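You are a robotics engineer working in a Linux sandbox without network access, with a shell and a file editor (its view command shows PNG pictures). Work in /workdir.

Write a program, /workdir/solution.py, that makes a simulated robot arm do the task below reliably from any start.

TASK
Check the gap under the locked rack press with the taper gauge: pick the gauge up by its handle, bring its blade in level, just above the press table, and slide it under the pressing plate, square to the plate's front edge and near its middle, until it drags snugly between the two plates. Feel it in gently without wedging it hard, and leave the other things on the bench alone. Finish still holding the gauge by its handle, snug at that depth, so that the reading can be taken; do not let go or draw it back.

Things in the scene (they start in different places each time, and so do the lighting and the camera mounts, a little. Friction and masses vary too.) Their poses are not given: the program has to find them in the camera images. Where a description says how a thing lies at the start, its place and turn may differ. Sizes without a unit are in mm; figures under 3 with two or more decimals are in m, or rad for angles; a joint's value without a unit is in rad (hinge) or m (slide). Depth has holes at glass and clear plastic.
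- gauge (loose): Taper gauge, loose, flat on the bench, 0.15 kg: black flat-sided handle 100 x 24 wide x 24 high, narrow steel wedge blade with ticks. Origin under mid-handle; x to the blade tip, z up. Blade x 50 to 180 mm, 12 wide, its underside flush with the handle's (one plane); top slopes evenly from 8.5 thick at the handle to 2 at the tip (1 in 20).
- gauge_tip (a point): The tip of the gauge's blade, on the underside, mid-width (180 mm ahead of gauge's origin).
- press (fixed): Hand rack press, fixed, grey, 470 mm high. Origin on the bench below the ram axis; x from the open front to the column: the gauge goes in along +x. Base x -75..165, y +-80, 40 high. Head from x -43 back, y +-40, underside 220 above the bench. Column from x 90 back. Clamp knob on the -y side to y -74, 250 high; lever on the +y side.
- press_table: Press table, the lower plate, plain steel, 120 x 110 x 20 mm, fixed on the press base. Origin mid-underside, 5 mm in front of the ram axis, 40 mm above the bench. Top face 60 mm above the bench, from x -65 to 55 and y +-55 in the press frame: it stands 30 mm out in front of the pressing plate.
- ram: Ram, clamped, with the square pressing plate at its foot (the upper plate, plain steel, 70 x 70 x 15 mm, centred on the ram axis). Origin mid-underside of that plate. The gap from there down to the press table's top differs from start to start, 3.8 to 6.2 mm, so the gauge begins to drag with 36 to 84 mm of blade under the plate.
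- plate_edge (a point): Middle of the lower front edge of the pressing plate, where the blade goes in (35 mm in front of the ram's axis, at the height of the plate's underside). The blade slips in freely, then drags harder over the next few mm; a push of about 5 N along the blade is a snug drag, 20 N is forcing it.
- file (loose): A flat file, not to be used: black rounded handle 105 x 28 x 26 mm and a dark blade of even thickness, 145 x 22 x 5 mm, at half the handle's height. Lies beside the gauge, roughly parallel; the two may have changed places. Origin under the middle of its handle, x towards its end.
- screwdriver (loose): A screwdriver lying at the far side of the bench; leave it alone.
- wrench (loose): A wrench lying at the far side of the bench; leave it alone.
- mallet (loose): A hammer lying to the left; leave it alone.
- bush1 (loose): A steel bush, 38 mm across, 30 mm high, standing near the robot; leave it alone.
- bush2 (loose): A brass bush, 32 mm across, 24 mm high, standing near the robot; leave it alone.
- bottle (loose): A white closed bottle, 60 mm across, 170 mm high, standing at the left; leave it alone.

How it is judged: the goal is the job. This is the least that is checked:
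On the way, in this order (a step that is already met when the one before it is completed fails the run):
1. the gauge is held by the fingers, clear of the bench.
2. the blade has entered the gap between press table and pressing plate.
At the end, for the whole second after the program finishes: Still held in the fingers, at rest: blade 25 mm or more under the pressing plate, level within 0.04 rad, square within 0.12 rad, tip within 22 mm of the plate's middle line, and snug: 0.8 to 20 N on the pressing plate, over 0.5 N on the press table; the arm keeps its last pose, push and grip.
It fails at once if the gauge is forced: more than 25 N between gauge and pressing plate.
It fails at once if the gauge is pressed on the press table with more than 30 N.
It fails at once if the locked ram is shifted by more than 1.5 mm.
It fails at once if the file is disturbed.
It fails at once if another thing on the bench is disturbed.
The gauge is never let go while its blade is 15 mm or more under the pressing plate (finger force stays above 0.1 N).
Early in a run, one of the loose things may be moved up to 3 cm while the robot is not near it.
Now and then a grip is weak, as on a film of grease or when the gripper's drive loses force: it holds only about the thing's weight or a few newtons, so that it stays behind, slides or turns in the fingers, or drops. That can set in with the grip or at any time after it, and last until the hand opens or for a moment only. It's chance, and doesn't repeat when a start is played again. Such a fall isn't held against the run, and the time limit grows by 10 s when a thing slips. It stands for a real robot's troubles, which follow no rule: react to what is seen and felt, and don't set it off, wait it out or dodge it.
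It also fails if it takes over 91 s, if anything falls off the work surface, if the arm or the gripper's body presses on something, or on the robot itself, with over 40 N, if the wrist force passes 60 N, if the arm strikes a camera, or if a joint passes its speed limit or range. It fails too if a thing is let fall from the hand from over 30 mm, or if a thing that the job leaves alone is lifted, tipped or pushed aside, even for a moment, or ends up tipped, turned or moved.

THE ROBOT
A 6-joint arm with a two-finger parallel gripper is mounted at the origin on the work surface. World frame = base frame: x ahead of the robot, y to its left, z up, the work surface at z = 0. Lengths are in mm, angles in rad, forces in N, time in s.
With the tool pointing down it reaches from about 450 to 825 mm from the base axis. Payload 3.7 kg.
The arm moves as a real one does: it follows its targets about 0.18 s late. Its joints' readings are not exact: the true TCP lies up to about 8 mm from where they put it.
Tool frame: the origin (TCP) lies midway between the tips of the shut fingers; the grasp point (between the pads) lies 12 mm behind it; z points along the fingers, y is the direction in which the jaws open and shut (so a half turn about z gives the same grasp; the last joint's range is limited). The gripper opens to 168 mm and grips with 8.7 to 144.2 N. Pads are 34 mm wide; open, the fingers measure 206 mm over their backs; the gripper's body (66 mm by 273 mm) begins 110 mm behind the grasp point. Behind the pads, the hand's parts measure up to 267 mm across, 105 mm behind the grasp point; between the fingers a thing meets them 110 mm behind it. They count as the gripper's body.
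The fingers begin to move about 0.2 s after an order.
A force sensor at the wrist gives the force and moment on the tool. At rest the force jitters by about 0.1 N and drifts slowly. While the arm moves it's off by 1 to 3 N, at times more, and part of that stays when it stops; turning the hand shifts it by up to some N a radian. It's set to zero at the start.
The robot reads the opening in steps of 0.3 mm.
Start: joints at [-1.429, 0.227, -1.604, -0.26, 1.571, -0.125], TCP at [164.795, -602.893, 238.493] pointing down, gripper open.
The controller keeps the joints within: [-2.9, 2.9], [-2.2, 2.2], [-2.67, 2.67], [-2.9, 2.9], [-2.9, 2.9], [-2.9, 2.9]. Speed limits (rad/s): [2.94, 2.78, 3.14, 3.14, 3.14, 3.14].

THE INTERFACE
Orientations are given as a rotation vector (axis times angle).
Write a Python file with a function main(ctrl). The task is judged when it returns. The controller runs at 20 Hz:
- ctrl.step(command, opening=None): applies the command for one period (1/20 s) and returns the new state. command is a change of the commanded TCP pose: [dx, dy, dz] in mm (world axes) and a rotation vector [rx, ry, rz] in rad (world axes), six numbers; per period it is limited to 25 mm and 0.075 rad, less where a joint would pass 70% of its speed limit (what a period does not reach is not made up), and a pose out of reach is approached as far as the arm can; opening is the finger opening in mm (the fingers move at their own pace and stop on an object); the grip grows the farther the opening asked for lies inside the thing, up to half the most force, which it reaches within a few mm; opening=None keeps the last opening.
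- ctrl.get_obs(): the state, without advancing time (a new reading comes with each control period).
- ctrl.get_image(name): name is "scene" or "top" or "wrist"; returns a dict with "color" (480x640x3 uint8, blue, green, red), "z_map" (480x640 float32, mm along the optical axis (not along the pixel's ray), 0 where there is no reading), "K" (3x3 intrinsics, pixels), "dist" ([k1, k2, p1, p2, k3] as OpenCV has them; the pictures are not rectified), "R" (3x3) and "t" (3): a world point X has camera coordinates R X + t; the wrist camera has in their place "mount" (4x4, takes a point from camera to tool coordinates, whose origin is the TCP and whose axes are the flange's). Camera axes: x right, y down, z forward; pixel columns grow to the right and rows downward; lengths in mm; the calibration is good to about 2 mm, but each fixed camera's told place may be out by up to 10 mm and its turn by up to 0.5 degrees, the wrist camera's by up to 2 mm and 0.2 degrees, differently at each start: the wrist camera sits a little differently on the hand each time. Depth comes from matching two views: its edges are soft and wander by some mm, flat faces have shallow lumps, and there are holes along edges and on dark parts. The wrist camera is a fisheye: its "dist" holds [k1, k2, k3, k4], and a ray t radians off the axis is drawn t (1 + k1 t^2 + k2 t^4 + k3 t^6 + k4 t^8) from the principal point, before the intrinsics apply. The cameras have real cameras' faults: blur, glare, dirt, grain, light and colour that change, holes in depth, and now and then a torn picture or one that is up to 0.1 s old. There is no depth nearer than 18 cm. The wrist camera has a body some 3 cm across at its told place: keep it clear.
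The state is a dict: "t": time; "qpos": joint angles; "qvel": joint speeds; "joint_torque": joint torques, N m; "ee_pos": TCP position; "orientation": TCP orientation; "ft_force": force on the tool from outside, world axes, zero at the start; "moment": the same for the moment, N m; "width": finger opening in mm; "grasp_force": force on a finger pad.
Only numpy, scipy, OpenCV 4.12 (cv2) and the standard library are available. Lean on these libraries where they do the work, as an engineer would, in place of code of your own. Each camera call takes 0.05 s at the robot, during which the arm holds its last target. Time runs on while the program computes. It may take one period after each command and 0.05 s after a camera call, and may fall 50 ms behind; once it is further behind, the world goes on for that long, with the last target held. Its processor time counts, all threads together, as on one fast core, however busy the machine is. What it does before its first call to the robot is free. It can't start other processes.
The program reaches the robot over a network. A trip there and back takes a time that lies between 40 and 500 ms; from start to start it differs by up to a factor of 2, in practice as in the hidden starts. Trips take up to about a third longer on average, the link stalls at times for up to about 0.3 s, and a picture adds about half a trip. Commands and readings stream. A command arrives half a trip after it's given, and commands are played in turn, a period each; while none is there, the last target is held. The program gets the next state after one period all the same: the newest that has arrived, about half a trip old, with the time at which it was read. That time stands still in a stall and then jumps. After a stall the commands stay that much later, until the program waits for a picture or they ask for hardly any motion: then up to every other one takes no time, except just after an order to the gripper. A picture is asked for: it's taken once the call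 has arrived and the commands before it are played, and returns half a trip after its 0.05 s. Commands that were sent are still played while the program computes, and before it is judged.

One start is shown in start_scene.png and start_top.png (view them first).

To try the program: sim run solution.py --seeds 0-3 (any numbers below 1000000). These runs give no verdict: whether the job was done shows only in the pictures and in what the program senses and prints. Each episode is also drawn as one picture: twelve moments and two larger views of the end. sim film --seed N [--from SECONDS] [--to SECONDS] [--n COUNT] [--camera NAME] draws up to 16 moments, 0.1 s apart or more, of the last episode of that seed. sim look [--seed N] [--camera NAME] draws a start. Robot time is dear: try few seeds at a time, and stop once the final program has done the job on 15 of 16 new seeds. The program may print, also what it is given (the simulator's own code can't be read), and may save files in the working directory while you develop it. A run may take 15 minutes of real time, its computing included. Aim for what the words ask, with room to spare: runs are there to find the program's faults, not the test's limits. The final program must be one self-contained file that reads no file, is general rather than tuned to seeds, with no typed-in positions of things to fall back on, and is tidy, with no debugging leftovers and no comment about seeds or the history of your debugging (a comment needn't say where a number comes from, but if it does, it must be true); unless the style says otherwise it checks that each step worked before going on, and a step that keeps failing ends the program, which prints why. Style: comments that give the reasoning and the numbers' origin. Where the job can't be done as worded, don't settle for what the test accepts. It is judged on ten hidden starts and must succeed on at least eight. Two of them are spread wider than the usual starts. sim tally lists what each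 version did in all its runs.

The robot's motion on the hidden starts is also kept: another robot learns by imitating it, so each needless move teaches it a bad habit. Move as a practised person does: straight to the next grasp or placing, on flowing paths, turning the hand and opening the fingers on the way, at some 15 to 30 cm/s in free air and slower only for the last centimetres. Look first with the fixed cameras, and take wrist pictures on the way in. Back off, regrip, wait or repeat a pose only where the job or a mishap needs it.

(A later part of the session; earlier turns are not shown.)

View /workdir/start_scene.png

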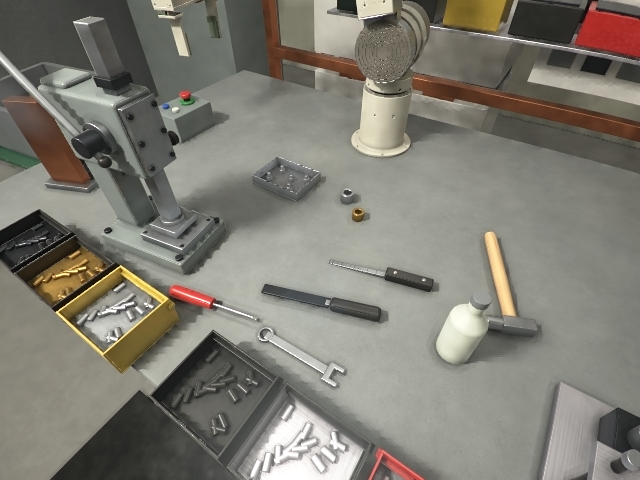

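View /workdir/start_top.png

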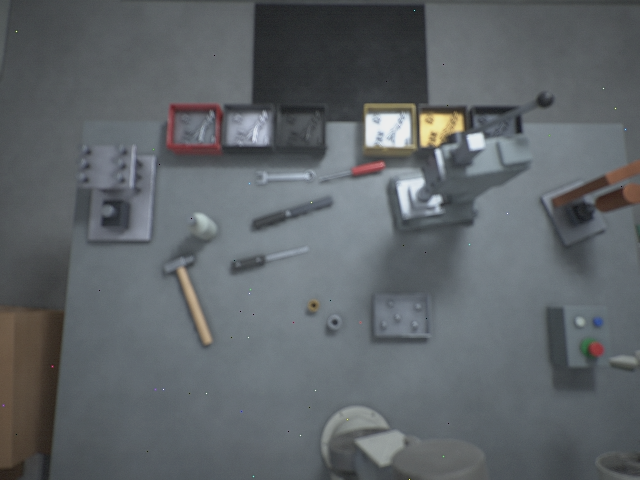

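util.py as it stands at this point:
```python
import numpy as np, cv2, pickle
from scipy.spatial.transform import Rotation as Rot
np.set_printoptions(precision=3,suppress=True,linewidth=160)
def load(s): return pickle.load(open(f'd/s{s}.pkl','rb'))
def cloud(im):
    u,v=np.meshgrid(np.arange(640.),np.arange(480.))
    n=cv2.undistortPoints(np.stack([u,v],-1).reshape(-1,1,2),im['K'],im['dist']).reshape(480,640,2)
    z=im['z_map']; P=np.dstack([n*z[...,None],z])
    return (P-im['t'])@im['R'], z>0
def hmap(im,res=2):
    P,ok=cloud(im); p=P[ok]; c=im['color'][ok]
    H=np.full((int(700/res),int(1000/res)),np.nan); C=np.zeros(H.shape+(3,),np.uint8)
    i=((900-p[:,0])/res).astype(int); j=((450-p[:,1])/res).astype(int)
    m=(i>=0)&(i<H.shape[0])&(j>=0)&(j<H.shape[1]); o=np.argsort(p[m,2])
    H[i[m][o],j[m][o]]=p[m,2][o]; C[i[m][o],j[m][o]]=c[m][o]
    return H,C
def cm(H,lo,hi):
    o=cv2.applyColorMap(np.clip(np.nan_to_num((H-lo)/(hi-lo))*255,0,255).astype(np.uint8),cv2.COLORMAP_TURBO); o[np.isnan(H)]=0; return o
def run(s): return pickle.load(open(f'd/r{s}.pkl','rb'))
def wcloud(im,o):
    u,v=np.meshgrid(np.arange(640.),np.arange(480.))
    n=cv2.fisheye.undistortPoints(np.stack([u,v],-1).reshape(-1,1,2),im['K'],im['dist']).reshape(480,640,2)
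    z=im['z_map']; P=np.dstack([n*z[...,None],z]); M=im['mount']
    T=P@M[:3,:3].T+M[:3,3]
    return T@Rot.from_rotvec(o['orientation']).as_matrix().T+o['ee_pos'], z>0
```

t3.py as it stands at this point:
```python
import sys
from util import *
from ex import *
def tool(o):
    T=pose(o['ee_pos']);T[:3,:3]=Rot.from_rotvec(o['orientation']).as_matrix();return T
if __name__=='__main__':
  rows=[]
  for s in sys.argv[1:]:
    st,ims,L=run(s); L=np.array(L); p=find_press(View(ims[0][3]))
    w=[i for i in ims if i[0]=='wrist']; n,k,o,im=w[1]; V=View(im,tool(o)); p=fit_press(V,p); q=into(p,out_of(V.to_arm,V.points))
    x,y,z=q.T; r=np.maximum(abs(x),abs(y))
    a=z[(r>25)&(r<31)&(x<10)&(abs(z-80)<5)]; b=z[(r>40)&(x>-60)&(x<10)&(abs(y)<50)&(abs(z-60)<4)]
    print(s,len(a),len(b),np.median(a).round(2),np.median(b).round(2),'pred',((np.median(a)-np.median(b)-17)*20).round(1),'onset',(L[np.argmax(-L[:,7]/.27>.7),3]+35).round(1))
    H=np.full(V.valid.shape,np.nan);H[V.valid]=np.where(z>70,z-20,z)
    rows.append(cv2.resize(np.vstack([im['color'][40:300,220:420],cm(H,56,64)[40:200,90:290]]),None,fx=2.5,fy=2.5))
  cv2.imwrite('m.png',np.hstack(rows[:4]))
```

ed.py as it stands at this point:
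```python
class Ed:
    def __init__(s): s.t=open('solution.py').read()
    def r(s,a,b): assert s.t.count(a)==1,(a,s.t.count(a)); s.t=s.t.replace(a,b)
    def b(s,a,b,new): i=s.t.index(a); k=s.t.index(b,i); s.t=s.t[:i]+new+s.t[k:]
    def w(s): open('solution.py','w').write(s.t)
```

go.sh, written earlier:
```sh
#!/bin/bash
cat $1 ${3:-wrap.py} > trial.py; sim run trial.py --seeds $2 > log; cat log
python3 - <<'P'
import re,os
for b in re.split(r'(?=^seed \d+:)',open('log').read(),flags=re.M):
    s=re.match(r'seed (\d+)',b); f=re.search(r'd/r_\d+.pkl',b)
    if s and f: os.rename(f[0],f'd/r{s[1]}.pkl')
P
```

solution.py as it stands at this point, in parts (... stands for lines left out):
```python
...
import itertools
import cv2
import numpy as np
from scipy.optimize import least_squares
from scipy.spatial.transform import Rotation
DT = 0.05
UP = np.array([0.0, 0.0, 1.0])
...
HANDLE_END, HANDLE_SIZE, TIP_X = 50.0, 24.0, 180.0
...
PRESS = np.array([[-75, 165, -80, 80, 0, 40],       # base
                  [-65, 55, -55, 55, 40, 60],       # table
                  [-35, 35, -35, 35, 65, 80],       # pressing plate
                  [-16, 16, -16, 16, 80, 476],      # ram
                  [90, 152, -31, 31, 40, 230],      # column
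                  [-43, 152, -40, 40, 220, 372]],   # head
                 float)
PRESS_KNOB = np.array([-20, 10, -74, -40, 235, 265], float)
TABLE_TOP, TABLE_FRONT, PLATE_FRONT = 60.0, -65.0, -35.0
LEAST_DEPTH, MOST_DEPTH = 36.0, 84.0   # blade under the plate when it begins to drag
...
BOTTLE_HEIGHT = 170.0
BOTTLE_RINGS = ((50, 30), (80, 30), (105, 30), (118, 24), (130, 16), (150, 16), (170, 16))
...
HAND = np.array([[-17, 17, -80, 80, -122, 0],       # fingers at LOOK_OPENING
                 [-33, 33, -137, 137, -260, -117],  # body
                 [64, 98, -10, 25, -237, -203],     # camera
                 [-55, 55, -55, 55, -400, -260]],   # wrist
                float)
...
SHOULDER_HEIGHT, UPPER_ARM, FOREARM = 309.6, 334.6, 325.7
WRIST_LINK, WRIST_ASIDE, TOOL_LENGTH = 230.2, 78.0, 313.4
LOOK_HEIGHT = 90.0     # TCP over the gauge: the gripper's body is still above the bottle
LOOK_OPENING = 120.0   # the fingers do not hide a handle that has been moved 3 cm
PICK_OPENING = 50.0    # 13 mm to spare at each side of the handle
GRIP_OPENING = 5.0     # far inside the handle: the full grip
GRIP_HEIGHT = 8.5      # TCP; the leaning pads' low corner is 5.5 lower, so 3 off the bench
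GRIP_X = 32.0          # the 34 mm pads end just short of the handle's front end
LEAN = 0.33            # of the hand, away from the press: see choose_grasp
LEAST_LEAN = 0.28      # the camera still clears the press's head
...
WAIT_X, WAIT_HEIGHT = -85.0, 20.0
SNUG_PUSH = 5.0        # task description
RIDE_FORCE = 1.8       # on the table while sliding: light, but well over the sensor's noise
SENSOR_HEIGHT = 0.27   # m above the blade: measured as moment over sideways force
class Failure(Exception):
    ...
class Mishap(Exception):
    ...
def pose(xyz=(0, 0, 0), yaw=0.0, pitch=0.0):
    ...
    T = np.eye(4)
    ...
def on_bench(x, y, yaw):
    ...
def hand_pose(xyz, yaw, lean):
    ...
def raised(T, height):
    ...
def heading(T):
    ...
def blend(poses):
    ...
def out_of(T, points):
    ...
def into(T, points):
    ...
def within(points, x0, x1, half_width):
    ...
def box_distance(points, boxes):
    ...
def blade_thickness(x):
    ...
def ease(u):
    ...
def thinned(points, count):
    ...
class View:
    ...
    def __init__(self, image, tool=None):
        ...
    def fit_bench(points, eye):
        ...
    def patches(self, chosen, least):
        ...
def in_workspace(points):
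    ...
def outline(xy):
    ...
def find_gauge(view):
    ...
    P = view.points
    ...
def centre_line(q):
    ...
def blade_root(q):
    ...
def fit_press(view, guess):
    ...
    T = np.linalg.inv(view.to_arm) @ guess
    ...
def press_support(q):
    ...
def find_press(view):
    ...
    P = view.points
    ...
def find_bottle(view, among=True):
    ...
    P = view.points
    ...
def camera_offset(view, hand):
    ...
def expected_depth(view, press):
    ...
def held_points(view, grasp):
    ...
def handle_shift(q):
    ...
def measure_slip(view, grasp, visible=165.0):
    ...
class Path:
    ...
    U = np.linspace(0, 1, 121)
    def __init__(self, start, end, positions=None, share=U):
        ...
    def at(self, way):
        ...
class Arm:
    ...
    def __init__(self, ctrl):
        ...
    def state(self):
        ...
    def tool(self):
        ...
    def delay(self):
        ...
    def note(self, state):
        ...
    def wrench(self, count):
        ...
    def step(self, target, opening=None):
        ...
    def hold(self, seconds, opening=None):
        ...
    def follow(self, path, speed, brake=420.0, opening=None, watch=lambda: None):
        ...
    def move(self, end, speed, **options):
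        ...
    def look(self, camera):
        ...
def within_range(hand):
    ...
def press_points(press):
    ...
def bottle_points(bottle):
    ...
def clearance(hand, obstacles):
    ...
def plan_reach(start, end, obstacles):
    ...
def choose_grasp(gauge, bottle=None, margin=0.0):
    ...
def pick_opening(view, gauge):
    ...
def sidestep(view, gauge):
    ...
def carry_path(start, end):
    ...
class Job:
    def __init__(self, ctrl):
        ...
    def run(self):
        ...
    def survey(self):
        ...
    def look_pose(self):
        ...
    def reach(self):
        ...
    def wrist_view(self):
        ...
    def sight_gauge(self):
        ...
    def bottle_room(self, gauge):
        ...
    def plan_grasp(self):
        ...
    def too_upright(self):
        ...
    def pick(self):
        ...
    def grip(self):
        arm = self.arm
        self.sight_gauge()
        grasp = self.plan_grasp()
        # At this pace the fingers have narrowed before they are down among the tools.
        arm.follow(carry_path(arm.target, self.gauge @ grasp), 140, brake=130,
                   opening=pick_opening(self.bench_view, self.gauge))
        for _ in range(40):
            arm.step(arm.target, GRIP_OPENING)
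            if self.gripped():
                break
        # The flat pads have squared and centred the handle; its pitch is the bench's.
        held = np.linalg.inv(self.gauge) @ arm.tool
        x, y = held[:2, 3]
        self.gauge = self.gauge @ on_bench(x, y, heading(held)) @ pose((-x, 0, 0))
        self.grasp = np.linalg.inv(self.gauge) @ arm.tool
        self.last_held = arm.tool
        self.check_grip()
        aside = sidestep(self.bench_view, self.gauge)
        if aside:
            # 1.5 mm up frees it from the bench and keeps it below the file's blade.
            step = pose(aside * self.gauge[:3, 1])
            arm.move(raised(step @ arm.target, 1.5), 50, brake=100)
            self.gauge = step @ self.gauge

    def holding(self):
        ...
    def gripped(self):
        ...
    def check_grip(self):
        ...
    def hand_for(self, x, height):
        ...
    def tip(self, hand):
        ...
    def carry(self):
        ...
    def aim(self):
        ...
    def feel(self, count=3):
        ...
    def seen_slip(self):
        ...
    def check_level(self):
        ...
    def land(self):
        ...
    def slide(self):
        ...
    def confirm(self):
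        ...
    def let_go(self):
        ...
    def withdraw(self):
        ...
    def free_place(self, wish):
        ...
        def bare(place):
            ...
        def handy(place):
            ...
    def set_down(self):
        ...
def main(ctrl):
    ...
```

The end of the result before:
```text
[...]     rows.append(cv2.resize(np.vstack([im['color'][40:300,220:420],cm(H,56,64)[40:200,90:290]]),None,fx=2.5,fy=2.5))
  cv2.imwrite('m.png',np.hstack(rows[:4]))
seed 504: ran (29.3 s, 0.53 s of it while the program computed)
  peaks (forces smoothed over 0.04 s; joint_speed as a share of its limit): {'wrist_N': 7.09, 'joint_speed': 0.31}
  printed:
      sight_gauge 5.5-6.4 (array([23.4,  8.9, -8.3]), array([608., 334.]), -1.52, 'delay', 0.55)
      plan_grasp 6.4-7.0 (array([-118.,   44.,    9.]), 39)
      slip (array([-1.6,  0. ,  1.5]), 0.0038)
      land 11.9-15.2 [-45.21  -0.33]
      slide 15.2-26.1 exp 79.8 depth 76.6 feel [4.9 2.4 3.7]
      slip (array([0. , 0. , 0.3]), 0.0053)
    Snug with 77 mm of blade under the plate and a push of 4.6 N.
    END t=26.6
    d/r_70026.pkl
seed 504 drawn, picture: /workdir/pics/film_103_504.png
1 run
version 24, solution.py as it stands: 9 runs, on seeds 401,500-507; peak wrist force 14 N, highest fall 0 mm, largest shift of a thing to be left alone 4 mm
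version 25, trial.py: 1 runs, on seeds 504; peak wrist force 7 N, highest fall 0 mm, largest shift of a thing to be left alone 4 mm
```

```bash
cd /workdir && cat > t7.py <<'E'
import sys
from util import *
from solution import *
from t3 import tool
s=sys.argv[1]
st,ims,L=run(s); n,k,o,im=[i for i in ims if i[0]=='wrist'][0]; V=View(im,tool(o)); g=find_gauge(V)
print('opening',pick_opening(V,g),'side',sidestep(V,g))
q=into(g,out_of(V.to_arm,V.points))
for x in range(-20,200,10):
    m=within(q,x,x+10,80)&(abs(q[:,1])>(16 if x<55 else 9))&(q[:,2]>4)&(q[:,2]<45)
    if m.sum()>5: print(x,m.sum(),np.percentile(q[m,1],[2,50,98]).round(1),np.percentile(q[m,2],[10,90]).round(1))
for i in range(k,k+75):
    c,op,o=st[i]; T=np.linalg.inv(g)@tool(o)
    print(i,round(o['t'],2),op,T[:3,3].round(1),round(o['width'],1),round(o['grasp_force'],1),(np.array(o['ft_force'])@g[:3,:3]).round(1))
S=4;H=np.full((300*S//2,200*S//2),np.nan)
o_=np.argsort(q[:,2]);qq=q[o_];i=((220-qq[:,0])*S/2).astype(int);j=((100-qq[:,1])*S/2).astype(int);m=(i>=0)&(i<H.shape[0])&(j>=0)&(j<H.shape[1])&(qq[:,2]<50)
H[i[m],j[m]]=qq[m,2]
A=cv2.dilate(cm(H,-5,35),np.ones((2,2),np.uint8))
cv2.imwrite('m.png',np.hstack([A,cv2.resize(im['color'][:330,130:510],(691,600))]))
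E
python3 t7.py 504
```

View /workdir/m.png

```text
opening 32.0 side 0.0
-20 140 [40.6 51.1 75.6] [15.6 25.9]
-10 157 [38.8 51.9 74.4] [16.2 26.6]
0 171 [37.6 49.2 64.6] [17.9 26.7]
10 170 [36.2 46.6 63.3] [18.6 26.6]
20 157 [34.4 43.8 61.9] [17.9 26.6]
30 155 [33.4 42.5 59.3] [16.6 26.6]
40 160 [31.9 42.2 58.1] [18.8 26.7]
50 172 [30.  41.  56.6] [18.5 26.7]
60 159 [28.3 39.8 53.7] [17.9 26.5]
70 143 [27.5 40.  52.8] [18.4 26.2]
80 106 [29.  39.2 53.7] [12.6 20.3]
90 121 [27.6 38.  52.2] [12.9 16.6]
100 123 [25.8 35.6 48.6] [12.7 16.3]
110 122 [23.2 34.3 47.8] [12.  16.5]
120 118 [21.8 32.5 45.4] [13.5 16.4]
130 116 [21.2 32.  44. ] [13.3 16.2]
140 115 [19.9 30.5 42.9] [12.7 16.2]
150 114 [18.5 28.8 44.3] [12.5 16.2]
160 106 [16.6 26.8 39.1] [12.4 16.4]
170 100 [15.6 25.7 38.1] [13.1 16.1]
180 94 [13.8 24.6 37.2] [12.3 16.7]
190 106 [11.2 22.  37.8] [ 9.6 16.1]
93 7.12 32.0 [  8.9 -10.3  99.1] 120.0 0.0 [ 0.3 -0.   0.2]
94 7.17 32.0 [  8.9 -10.3  99.1] 120.0 0.0 [0.2 0.3 0.2]
95 7.22 32.0 [  8.9 -10.3  99.1] 120.0 0.0 [0.2 0.3 0. ]
96 7.28 32.0 [  8.9 -10.3  99.1] 120.0 0.0 [0.2 0.2 0. ]
97 7.33 32.0 [  8.9 -10.3  99.1] 120.0 0.0 [ 0.2  0.3 -0. ]
98 7.38 32.0 [  8.9 -10.3  99.1] 120.0 0.0 [0.3 0.2 0.2]
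99 7.42 32.0 [  8.9 -10.3  99.1] 120.0 0.0 [ 0.3 -0.1  0. ]
100 7.47 32.0 [  8.9 -10.3  99.1] 120.0 0.0 [0.2 0.1 0.1]
101 7.52 32.0 [  8.9 -10.3  99.1] 120.0 0.0 [0.4 0.3 0.2]
102 7.58 32.0 [  9.  -10.3  99.1] 120.0 0.0 [-0.1 -0.1  0.2]
103 7.62 32.0 [  9.2 -10.1  99.1] 119.4 0.0 [-0.7  0.1 -0.2]
104 7.67 32.0 [10.5 -9.6 99. ] 114.8 0.0 [-1.7 -0.2  0. ]
105 7.68 32.0 [11.2 -9.3 98.9] 112.7 0.0 [-1.4 -0.3  0.3]
106 7.73 32.0 [14.3 -8.  98.5] 105.6 0.0 [-1.7 -0.5  0.7]
107 7.81 32.0 [20.5 -5.  97.3] 94.2 0.0 [0.2 0.  1.3]
108 7.88 32.0 [26.3 -1.8 93.1] 82.6 0.0 [0.7 0.5 2.5]
109 7.92 32.0 [28.2 -1.  89.9] 77.4 0.0 [0.8 0.1 2. ]
110 7.98 32.0 [30.9 -0.4 81.2] 66.9 0.0 [ 1.  -0.   0.6]
111 8.03 32.0 [32.  -0.8 73.9] 59.3 0.0 [-0.2  0.4  0.4]
112 8.08 32.0 [32.6 -1.3 67.1] 51.3 0.0 [ 0.1  0.1 -0.3]
113 8.12 32.0 [32.8 -1.7 62.3] 44.8 0.0 [-0.1 -0.5 -2.1]
114 8.17 32.0 [32.8 -1.6 58.4] 38.4 0.0 [-0.3 -0.6 -1.2]
115 8.22 32.0 [32.6 -1.2 54.4] 34.4 0.0 [-0.  -0.4 -0.5]
116 8.28 32.0 [32.4 -0.6 49.8] 32.5 0.0 [-0.4 -0.2  0.6]
117 8.32 32.0 [32.3 -0.4 46.3] 32.2 0.0 [-0.   0.3  0.7]
118 8.37 32.0 [32.3 -0.3 41.9] 32.2 0.0 [-0.1  0.3  0.1]
119 8.41 32.0 [32.3 -0.3 38.3] 31.9 0.0 [-0.3 -0.4 -0.3]
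120 8.47 32.0 [32.4 -0.4 32.7] 31.9 0.0 [-0.4  0.6 -0.2]
121 8.53 32.0 [32.4 -0.5 28.3] 31.9 0.0 [ 0.5 -0.   0.3]
122 8.57 32.0 [32.4 -0.4 25.5] 31.9 4.5 [-0.5 -5.7  7.3]
123 8.61 32.0 [32.4 -0.3 23.6] 31.9 0.4 [ 0.3 -0.5  0.6]
124 8.67 5.0 [32.3 -0.1 20.5] 31.9 0.8 [ 1.6 -1.  -0. ]
125 8.72 5.0 [32.4 -0.2 17.7] 31.9 0.9 [-0.5 -2.   1.5]
126 8.78 5.0 [32.4 -0.2 15.5] 31.9 0.8 [-0.8 -2.2  0.9]
127 8.83 5.0 [32.4 -0.2 13.5] 31.9 0.8 [-0.5 -2.   1.3]
128 8.88 5.0 [32.4 -0.2 12.4] 31.9 1.0 [-0.9 -2.3  0.8]
129 8.93 5.0 [32.4 -0.2 11.3] 31.9 1.1 [-0.8 -2.6  1.1]
130 8.96 5.0 [32.4 -0.2 10.8] 31.9 1.0 [-0.6 -2.2  1.1]
131 9.03 5.0 [32.3 -0.1 10.1] 31.9 1.0 [-0.5 -2.1  1.2]
132 9.08 5.0 [32.3 -0.   9.9] 31.9 1.0 [-0.4 -2.1  1.3]
133 9.13 5.0 [32.3  0.   9.9] 31.9 0.9 [-0.2 -1.8  1.3]
134 9.18 5.0 [32.3  0.1  9.9] 30.1 0.0 [-0.4  0.1  0. ]
135 9.23 5.0 [32.3  0.2  9.9] 23.6 54.4 [-0.8 -0.   1.9]
136 9.27 None [32.3  0.2  9.9] 23.6 72.1 [-0.9 -1.6  2.1]
137 9.31 None [32.3  0.2  9.9] 23.6 72.1 [-0.9 -2.   3.1]
138 9.34 None [32.3  0.2  9.9] 23.6 72.1 [-0.8 -2.1  3.1]
139 9.39 None [32.3  0.2  9.9] 23.6 72.1 [-1.  -2.   3.1]
140 9.47 None [32.3  0.2  9.9] 23.6 72.1 [-0.9 -3.4  6.1]
141 9.52 None [32.3  0.2  9.9] 23.6 72.1 [-0.8 -3.5  6.2]
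142 9.58 None [32.3  0.2  9.9] 23.6 72.1 [-0.8 -3.4  6.3]
143 9.62 None [32.3  0.2  9.9] 23.6 72.1 [-1.  -3.3  6.2]
144 9.68 None [32.3  0.3  9.9] 23.6 72.1 [-0.9 -3.2  6.3]
145 9.72 None [32.3  0.2  9.9] 23.6 72.1 [-0.9 -3.4  6.2]
146 9.78 None [32.4  0.1  9.9] 23.6 72.1 [-0.4  0.9 -1.5]
147 9.83 None [32.9 -0.9 10.3] 23.6 72.1 [-0.2  0.1 -3.3]
148 9.88 None [33.4 -1.8 12.1] 23.6 72.1 [-0.2  0.3 -4. ]
149 9.93 None [33.7 -2.4 15. ] 23.6 72.1 [ 0.3 -0.5 -5. ]
150 9.97 None [33.7 -2.6 20.7] 23.6 72.1 [ 0.6  0.6 -3.9]
151 10.03 None [33.5 -2.2 28.7] 23.6 72.1 [ 0.1 -0.4 -4.5]
152 10.07 None [33.2 -1.6 38.3] 23.6 72.1 [-0.6  0.6 -3.7]
153 10.12 None [33.2 -1.2 48.6] 23.6 72.1 [-2.4 -0.1 -3.4]
154 10.17 None [34.  -1.  57.3] 23.6 72.1 [-2.7 -1.3 -3.4]
155 10.22 None [36.6 -0.7 67.6] 23.6 72.1 [-3.3  0.  -1.5]
156 10.26 None [40.6 -0.6 75.4] 23.6 72.1 [-2.8  0.2 -0.2]
157 10.31 None [47.5 -1.2 83. ] 23.6 72.1 [-1.7  0.2  1.9]
158 10.37 None [57.9 -2.6 89.6] 23.6 72.1 [-0.5 -0.3 -0.4]
159 10.43 None [69.4 -3.9 94.4] 23.6 72.1 [ 0.4  0.8 -1.1]
160 10.47 None [78.2 -4.8 96.9] 23.6 72.1 [-0.5  0.3 -0.7]
161 10.53 None [92.5 -6.4 99.4] 23.6 72.1 [-0.2  0.3 -1.4]
162 10.58 None [103.4  -7.6 100.2] 23.6 72.1 [-0.5 -0.3 -2.2]
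163 10.62 None [112.5  -8.7 100.5] 23.6 72.1 [-1.1 -0.2 -0.5]
164 10.67 None [121.6  -9.9 100.6] 23.6 72.1 [-0.   1.2 -1.6]
165 10.72 None [132.5 -11.2 100.6] 23.6 72.1 [-0.8  0.5 -2.3]
166 10.77 None [143.4 -12.5 100.5] 23.6 72.1 [-1.   0.5 -2.6]
167 10.81 None [152.3 -13.5 100.4] 23.6 72.1 [ 0.   0.4 -2.8]
```

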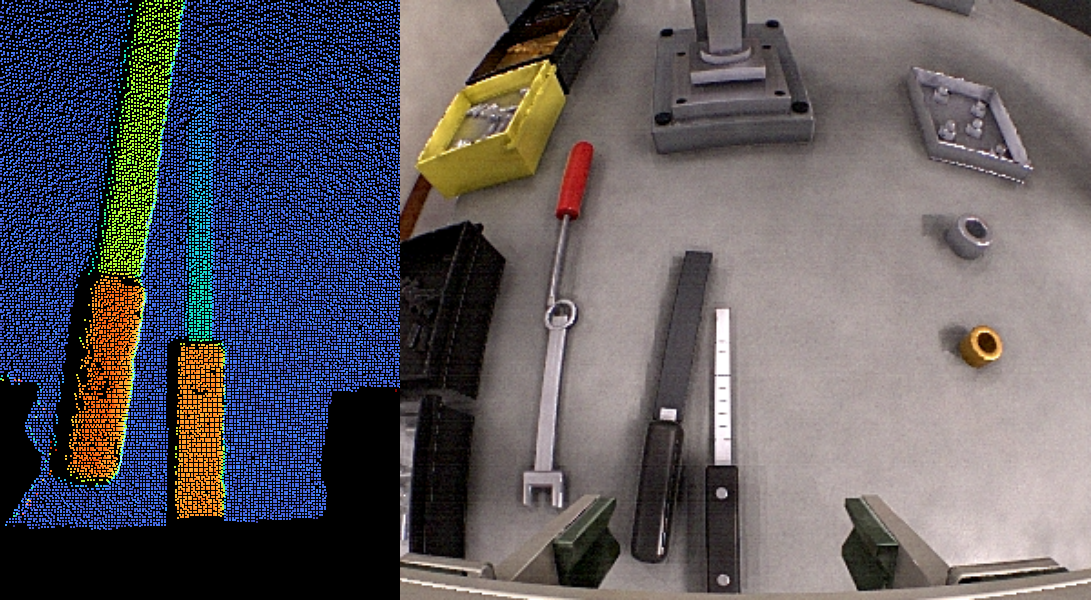

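```bash
cd /workdir && cp solution.py v24.bak && python3 - <<'E'
from ed import Ed
e=Ed()
e.r('''LEAST_LEAN = 0.28      # the camera still clears the press's head
''','''LEAST_LEAN = 0.28      # the camera still clears the press's head
FINGER = 19.0          # thickness near the tip, measured in depth
''')
e.r('''def choose_grasp(gauge, bottle=None, margin=0.0):''','''def choose_grasp(gauge, bottle=None, margin=0.0, back=0.0):''')
e.r('''    The pads go on the front of the handle, near the centre of mass.  An upright hand
    would there run its camera into the press's head at full depth; leaning back by
    0.33 keeps it over 20 mm off.  Leans below LEAST_LEAN only serve to fetch the gauge
    from beside the bottle.  Where the last joint is at its end, the hand is left
    slightly twisted, and the closing jaws turn the gauge to suit.
''','''    The pads go on the front of the handle, near the centre of mass, or `back` behind
    it.  An upright hand would there run its camera into the press's head at full depth;
    leaning back by 0.33 keeps it over 20 mm off.  Leans below LEAST_LEAN serve to fetch
    the gauge from beside the bottle.  Where the last joint is at its end, the hand is
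    left slightly twisted, and the closing jaws turn the gauge to suit.
''')
e.r('hand_pose((along, 0, GRIP_HEIGHT), twist, lean)','hand_pose((along - back, 0, GRIP_HEIGHT), twist, lean)')
e.b('def pick_opening(','def sidestep(','''def side_room(view, gauge, along):
    """The narrower of the two gaps beside the handle, for pads at x = `along`.

    A finger may hide a neighbour from the camera, so only bench that is seen counts as
    bare, and things up to 2 cm ahead of the pads count as beside them.  Where little is
    seen, a finger's thickness and 5 mm of play a side is taken.
    """
    q = into(gauge @ pose((along, 0, 0)), out_of(view.to_arm, view.points))
    bare = q[within(q, -17, 8, 80) & (abs(q[:, 2]) < 4), 1]
    right, left = np.percentile(bare, [1, 99]) if len(bare) else (0, 0)
    room = max(min(-right, left) - HANDLE_SIZE / 2, FINGER + 10)
    beside = within(q, -27, 38, 60) & (abs(q[:, 1]) > 20) & (q[:, 2] > 4) & (q[:, 2] < 45)
    if beside.sum() >= 20:
        room = min(room, np.percentile(abs(q[beside, 1]), 5) - HANDLE_SIZE / 2)
    return room


def grip_setback(view, gauge):
    """How far behind the usual place the pads must go to find room; usually 0.

    A neighbour that lies close is seldom parallel, so the gap may widen to the rear.
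    """
    rooms = {}
    for back in range(0, 51, 10):   # at 50 the pads are still 10 short of the rear end
        rooms[back] = side_room(view, gauge, GRIP_X - back)
        if rooms[back] > FINGER + 8:
            return back
    back = max(rooms, key=rooms.get)
    if rooms[back] < FINGER:
        raise Failure("a finger does not fit between the gauge and the thing beside it")
    return back


def pick_opening(room):
    """The usual opening, or one that sets a finger midway in a gap of `room`.

    The hand is placed to about 2 mm, so 4 mm from the handle is the least.
    """
    return float(np.clip(HANDLE_SIZE + room - FINGER, HANDLE_SIZE + 8, PICK_OPENING))


''')
e.r('def sidestep(view, gauge):','def sidestep(view, gauge, along):')
e.r('beyond = away * q[within(q, 5, HANDLE_END + 5, 80), 1]','beyond = away * q[within(q, along - 27, along + 23, 80), 1]')
e.r('''    def plan_grasp(self):
        # Farther off, the bottle is clear even with the cameras' error and a move of 3 cm.
        if self.bottle_room(self.gauge) > 55:
            return choose_grasp(self.gauge)
''','''    def plan_grasp(self):
        back = grip_setback(self.bench_view, self.gauge)
        # Farther off, the bottle is clear even with the cameras' error and a move of 3 cm.
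        if self.bottle_room(self.gauge) > 55 + back:
            return choose_grasp(self.gauge, back=back)
''')
e.r('self.bottle, margin=25)','self.bottle, margin=25, back=back)')
e.r('self.bottle, margin=10)','self.bottle, margin=10, back=back)')
e.r('''        return np.arcsin(self.grasp[0, 2]) < LEAST_LEAN - 0.03
''','''        """Whether this grip would bring the camera nearer the press's head than LEAST_LEAN does."""
        camera = HAND[2].reshape(3, 2).mean(1)
        limit = hand_pose((GRIP_X, 0, GRIP_HEIGHT), 0, LEAST_LEAN)
        return out_of(self.grasp, camera)[0] > out_of(limit, camera)[0] + 10
''')
e.r('''        # At this pace the fingers have narrowed before they are down among the tools.
        arm.follow(carry_path(arm.target, self.gauge @ grasp), 140, brake=130,
                   opening=pick_opening(self.bench_view, self.gauge))
''','''        opening = pick_opening(side_room(self.bench_view, self.gauge, grasp[0, 3]))
        # At this pace the fingers have narrowed before they are down among the tools.
        arm.follow(carry_path(arm.target, self.gauge @ grasp), 140, brake=130, opening=opening)
''')
e.r('sidestep(self.bench_view, self.gauge)','sidestep(self.bench_view, self.gauge, self.grasp[0, 3])')
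e.r("# the pads' middle is 22 from the handle's end","# the pads' middle is usually 22 from its end")
e.r('''            blocked = within(q, -70, 200, 25) | within(q, 0, 65, 60)   # gauge, open fingers
''','''            # Room for the gauge, and for the open fingers now and at the next grip.
            blocked = within(q, -70, 200, 25) | within(q, self.grasp[0, 3] - 32, 65, 60)
''')
e.w()
E
cat > t8.py <<'E'
import glob,re,time
from util import *
from solution import *
from t3 import tool
for f in sorted(glob.glob('d/r[0-9]*.pkl')):
    s=re.search(r'\d+',f)[0]; st,ims,L=run(s); w=[i for i in ims if i[0]=='wrist']
    if not w: continue
    n,k,o,im=w[0]; V=View(im,tool(o)); g=find_gauge(V)
    if g is None: print(s,None); continue
    t=time.time(); b=grip_setback(V,g); t=time.time()-t
    print(s,b,[round(float(side_room(V,g,32-b)),1) for b in range(0,51,10)],round(t,3))
c=HAND[2].reshape(3,2).mean(1)
for a,l in ((32,.33),(32,.28),(35,.28),(35,.1),(5,.1),(-15,.1),(-15,-.1)): print(a,l,out_of(hand_pose((a,0,8.5),0,l),c))
E
python3 t8.py
```

```text
Traceback (most recent call last):
  File "/workdir/t8.py", line 6, in <module>
    s=re.search(r'\d+',f)[0]; st,ims,L=run(s); w=[i for i in ims if i[0]=='wrist']
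                              ^^^^^^^^
ValueError: not enough values to unpack (expected 3, got 2)
```

```bash
cd /workdir && sed -i 's/st,ims,L=run(s);/st,ims=run(s)[:2];/' t8.py && python3 t8.py
```

```text
0 0 [27.7, 28.4, 28.6, 28.6, 28.6, 28.8] 0.002
1 0 [61.1, 59.3, 56.7, 56.6, 57.8, 59.0] 0.002
10 0 [63.9, 42.0, 41.0, 39.8, 41.4, 42.7] 0.002
105 0 [51.4, 52.4, 52.5, 52.4, 29.0, 29.0] 0.002
107 0 [39.7, 39.7, 31.2, 29.0, 29.0, 29.0] 0.002
11 0 [43.3, 43.4, 40.8, 29.0, 29.0, 29.0] 0.002
12 0 [29.9, 31.4, 31.5, 31.5, 29.0, 29.0] 0.002
13 0 [66.3, 64.7, 29.0, 29.0, 29.0, 29.0] 0.002
2 0 [43.1, 44.6, 45.3, 45.2, 38.8, 29.0] 0.002
20 0 [44.8, 44.8, 36.5, 35.1, 34.9, 35.9] 0.002
21 0 [32.5, 33.3, 35.0, 37.6, 39.7, 41.7] 0.002
22 0 [61.5, 60.5, 58.0, 59.7, 62.1, 61.3] 0.003
23 0 [66.1, 63.4, 43.5, 42.0, 40.7, 41.9] 0.002
24 0 [66.6, 65.8, 54.4, 29.0, 29.0, 29.0] 0.003
25 0 [57.7, 55.9, 54.2, 52.8, 53.8, 54.8] 0.002
3 0 [36.4, 42.3, 43.2, 49.0, 50.8, 50.9] 0.002
300 0 [27.8, 29.0, 29.0, 29.0, 29.0, 29.0] 0.002
4 0 [40.7, 39.9, 39.5, 38.9, 38.7, 38.6] 0.002
401 0 [53.4, 54.8, 55.2, 55.2, 29.0, 29.0] 0.002
5 0 [36.6, 35.1, 35.1, 36.2, 36.3, 34.7] 0.002
504 50 [19.3, 20.9, 22.3, 23.2, 24.4, 25.7] 0.011
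6 0 [43.4, 43.5, 43.5, 43.5, 43.5, 43.5] 0.002
7 0 [29.0, 29.0, 29.0, 29.0, 29.0, 29.0] 0.003
8 0 [46.4, 46.0, 47.5, 47.8, 47.7, 29.0] 0.003
9 10 [17.3, 43.3, 43.0, 42.9, 42.9, 29.0] 0.004
32 0.33 [ 37.34   -7.5   242.877]
32 0.28 [ 49.047  -7.5   242.317]
35 0.28 [ 52.047  -7.5   242.317]
35 0.1 [ 93.632  -7.5   235.487]
5 0.1 [ 63.632  -7.5   235.487]
-15 0.1 [ 43.632  -7.5   235.487]
-15 -0.1 [ 87.559  -7.5   219.314]
```

```bash
cd /workdir && sed -i "s/st,ims,L=run(s);/st,ims=run(s)[:2];/; s/^print('opening'.*//; s/range(k,k+75)/range(0)/" t7.py && python3 t7.py 9
```

View /workdir/m.png

```text
-20 51 [54.4 61.5 70.1] [5.4 7.7]
-10 87 [54.9 63.  74. ] [5.7 8.2]
0 93 [56.5 63.3 73.8] [5.2 8.1]
10 86 [57.3 64.8 72.2] [5.8 8.3]
20 94 [58.6 66.4 75.8] [5.3 8.2]
30 100 [58.8 68.  77.3] [5.8 8.6]
40 87 [55.  65.6 76.4] [5.2 8.4]
50 65 [55.5 63.4 79.2] [4.9 8.4]
60 44 [28.2 34.2 77.2] [ 5.3 14.5]
70 43 [29.  33.7 38. ] [ 7.8 16.1]
80 46 [34.4 38.1 46.1] [ 5.1 16.6]
90 49 [39.1 44.  51. ] [ 7.  16.4]
100 46 [44.1 48.9 55.5] [ 6. 16.]
110 40 [50.2 53.6 59. ] [ 9.1 16. ]
120 46 [53.2 58.5 64.2] [ 5.  15.9]
130 43 [59.8 64.4 71.2] [ 7.4 16. ]
140 39 [65.3 69.3 75. ] [ 7.9 16.7]
150 88 [67.6 73.2 79.9] [ 9.1 24.6]
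160 72 [66.3 72.5 79.7] [13.  25.4]
170 47 [70.8 75.1 79.7] [13.8 24.2]
180 23 [74.8 77.4 79.9] [11.1 21.3]
```

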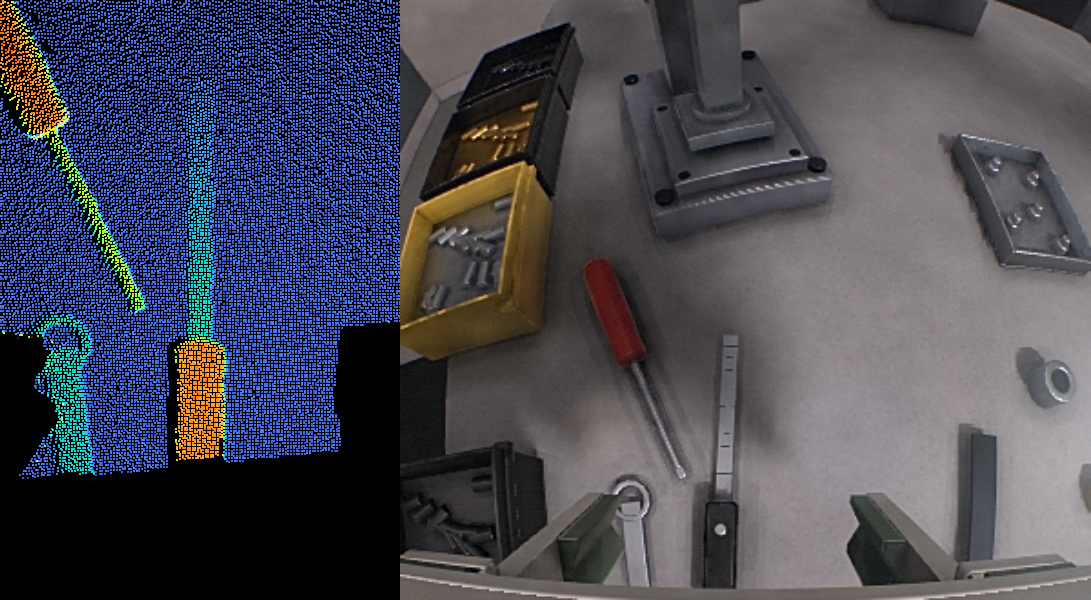

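```bash
cd /workdir && python3 - <<'E'
from ed import Ed
e=Ed()
e.b('def side_room(','def pick_opening(','''def side_room(view, gauge, along, unseen):
    """The narrower of the two gaps beside the handle, for pads at x = `along`.

    A finger may hide a neighbour from the camera, so only bench that is seen counts as
    bare, and things up to 2 cm ahead of the pads count as beside them.  Where little is
    seen, the gap is taken to be `unseen`.
    """
    q = into(gauge @ pose((along, 0, 0)), out_of(view.to_arm, view.points))
    bare = q[within(q, -17, 8, 80) & (abs(q[:, 2]) < 4), 1]
    right, left = np.percentile(bare, [1, 99]) if len(bare) else (0, 0)
    room = max(min(-right, left) - HANDLE_SIZE / 2, unseen)
    beside = within(q, -27, 38, 60) & (abs(q[:, 1]) > 20) & (q[:, 2] > 4) & (q[:, 2] < 45)
    if beside.sum() >= 20:
        room = min(room, np.percentile(abs(q[beside, 1]), 5) - HANDLE_SIZE / 2)
    return room


def grip_place(view, gauge):
    """How far behind the usual place the pads must go (mostly 0), and the gap there.

    A neighbour that lies close is seldom parallel, so the gap may widen to the rear.
    The usual place is given the benefit of the doubt; any other must be seen to be free.
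    """
    enough = FINGER + 8   # 4 mm of play at each side of the finger
    rooms = {}
    for back in range(0, 51, 10):   # at 50 the pads are still 10 short of the rear end
        rooms[back] = side_room(view, gauge, GRIP_X - back, unseen=0 if back else enough + 2)
        if rooms[back] > enough:
            break
    back = max(rooms, key=rooms.get)
    if rooms[back] < FINGER:
        raise Failure("a finger does not fit between the gauge and the thing beside it")
    return back, rooms[back]


''')
e.r('''    def plan_grasp(self):
        back = grip_setback(self.bench_view, self.gauge)
''','''    def plan_grasp(self, back):
''')
e.r('''        grasp = self.plan_grasp()
        opening = pick_opening(side_room(self.bench_view, self.gauge, grasp[0, 3]))
''','''        back, room = grip_place(self.bench_view, self.gauge)
        grasp = self.plan_grasp(back)
''')
e.r('''140, brake=130, opening=opening)''','''140, brake=130,
                   opening=pick_opening(room))''')
e.w()
E
sed -i 's/b=grip_setback(V,g)/b=grip_place(V,g)/; s/side_room(V,g,32-b)/side_room(V,g,32-b,0)/' t8.py; python3 t8.py | head -25
./go.sh solution.py 504; sim tally | tail -1; ./go.sh solution.py 202; sim tally | tail -1
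```

```text
0 (0, np.float64(27.65147930084946)) [27.7, 28.4, 28.6, 28.6, 28.6, 28.8] 0.002
1 (0, np.float64(61.143153017790084)) [61.1, 59.3, 56.7, 56.6, 57.8, 59.0] 0.001
10 (0, np.float64(63.8784041727547)) [63.9, 42.0, 41.0, 39.8, 41.4, 42.7] 0.002
105 (0, np.float64(51.387911886702994)) [51.4, 52.4, 52.5, 52.4, 11.3, 0.0] 0.002
107 (0, np.float64(39.72582517560045)) [39.7, 39.7, 31.2, 28.2, 26.9, 27.4] 0.002
11 (0, np.float64(43.29994998632514)) [43.3, 43.4, 40.8, 0.0, 0.0, 0.0] 0.002
12 (0, np.float64(29.883190849630296)) [29.9, 31.4, 31.5, 31.5, 24.2, 0.0] 0.002
13 (0, np.float64(66.25869133940725)) [66.3, 64.7, 28.6, 27.7, 27.0, 27.1] 0.002
2 (0, np.float64(43.13311515036145)) [43.1, 44.6, 45.3, 45.2, 38.8, 0.0] 0.002
20 (0, np.float64(44.83808528894427)) [44.8, 44.8, 36.5, 35.1, 34.9, 35.9] 0.002
21 (0, np.float64(32.458198600627945)) [32.5, 33.3, 35.0, 37.6, 39.7, 41.7] 0.002
22 (0, np.float64(61.478376985198864)) [61.5, 60.5, 58.0, 59.7, 62.1, 61.3] 0.002
23 (0, np.float64(66.09497831147463)) [66.1, 63.4, 43.5, 42.0, 40.7, 41.9] 0.002
24 (0, np.float64(66.55147723084357)) [66.6, 65.8, 54.4, 18.7, 17.2, 17.4] 0.002
25 (0, np.float64(57.652364945231156)) [57.7, 55.9, 54.2, 52.8, 53.8, 54.8] 0.002
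3 (0, np.float64(36.35580211647458)) [36.4, 42.3, 43.2, 49.0, 50.8, 50.9] 0.002
300 (0, np.float64(27.773303505963725)) [17.0, 15.6, 16.7, 17.8, 17.8, 7.3] 0.002
4 (0, np.float64(40.70776850850956)) [40.7, 39.9, 39.5, 38.9, 38.7, 38.6] 0.002
401 (0, np.float64(53.38214487773266)) [53.4, 54.8, 55.2, 55.2, 28.5, 0.0] 0.002
5 (0, np.float64(36.60898293425112)) [36.6, 35.1, 35.1, 36.2, 36.3, 34.7] 0.001
504 (50, np.float64(25.730253510746422)) [19.3, 20.9, 22.3, 23.2, 24.4, 25.7] 0.009
6 (0, np.float64(43.43090303680665)) [43.4, 43.5, 43.5, 43.5, 43.5, 43.5] 0.002
7 (0, 29.0) [26.5, 25.2, 25.4, 27.1, 27.1, 25.8] 0.002
8 (0, np.float64(46.36210418419739)) [46.4, 46.0, 47.5, 47.8, 47.7, 12.8] 0.002
9 (10, np.float64(43.29170521815121)) [17.3, 43.3, 43.0, 42.9, 42.9, 7.1] 0.004
seed 504: ran (31.48 s, 0.57 s of it while the program computed)
  peaks (forces smoothed over 0.04 s; joint_speed as a share of its limit): {'wrist_N': 10.22, 'joint_speed': 0.3}
  printed:
      sight_gauge 5.5-6.4 (array([22.2,  7.8, -8.3]), array([608., 336.]), -1.52, 'delay', 0.55)
      plan_grasp 6.4-7.0 (array([-118.,   44.,    9.]), 38)
      slip (array([-0.2,  0. ,  1.8]), 0.0036)
      land 12.0-15.6 [-43.85  -0.53]
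      slide 15.6-28.2 exp 78.0 depth 76.7 feel [8.2 7.4 5.4]
      slip (array([-0. ,  0. ,  0.4]), -0.0004)
    Snug with 77 mm of blade under the plate and a push of 8.5 N.
    END t=28.8
    d/r_70026.pkl
seed 504 drawn, picture: /workdir/pics/film_104_504.png
1 run
The program as it stands hasn't run.
seed 202: ran (28.97 s, 0.47 s of it while the program computed)
  peaks (forces smoothed over 0.04 s; joint_speed as a share of its limit): {'wrist_N': 7.78, 'joint_speed': 0.32}
  printed:
      sight_gauge 5.5-6.7 (array([ -4.4, -22.9,  -7.3]), array([513., 282.]), -1.9, 'delay', 0.7)
      plan_grasp 6.7-6.7 (array([-185.,   41.,    9.]), 87)
      slip (array([0. , 0. , 0.9]), 0.0004)
      land 12.0-15.1 [-4.756e+01 -1.000e-02]
      slide 15.1-25.5 exp 50.9 depth 48.5 feel [7.1 3.9 4.7]
      slip (array([ 0.1,  0. , -0. ]), -0.001)
    Snug with 49 mm of blade under the plate and a push of 7.1 N.
    END t=26.2
    d/r_24549.pkl
seed 202 drawn, picture: /workdir/pics/film_105_202.png
1 run
The program as it stands hasn't run.
```

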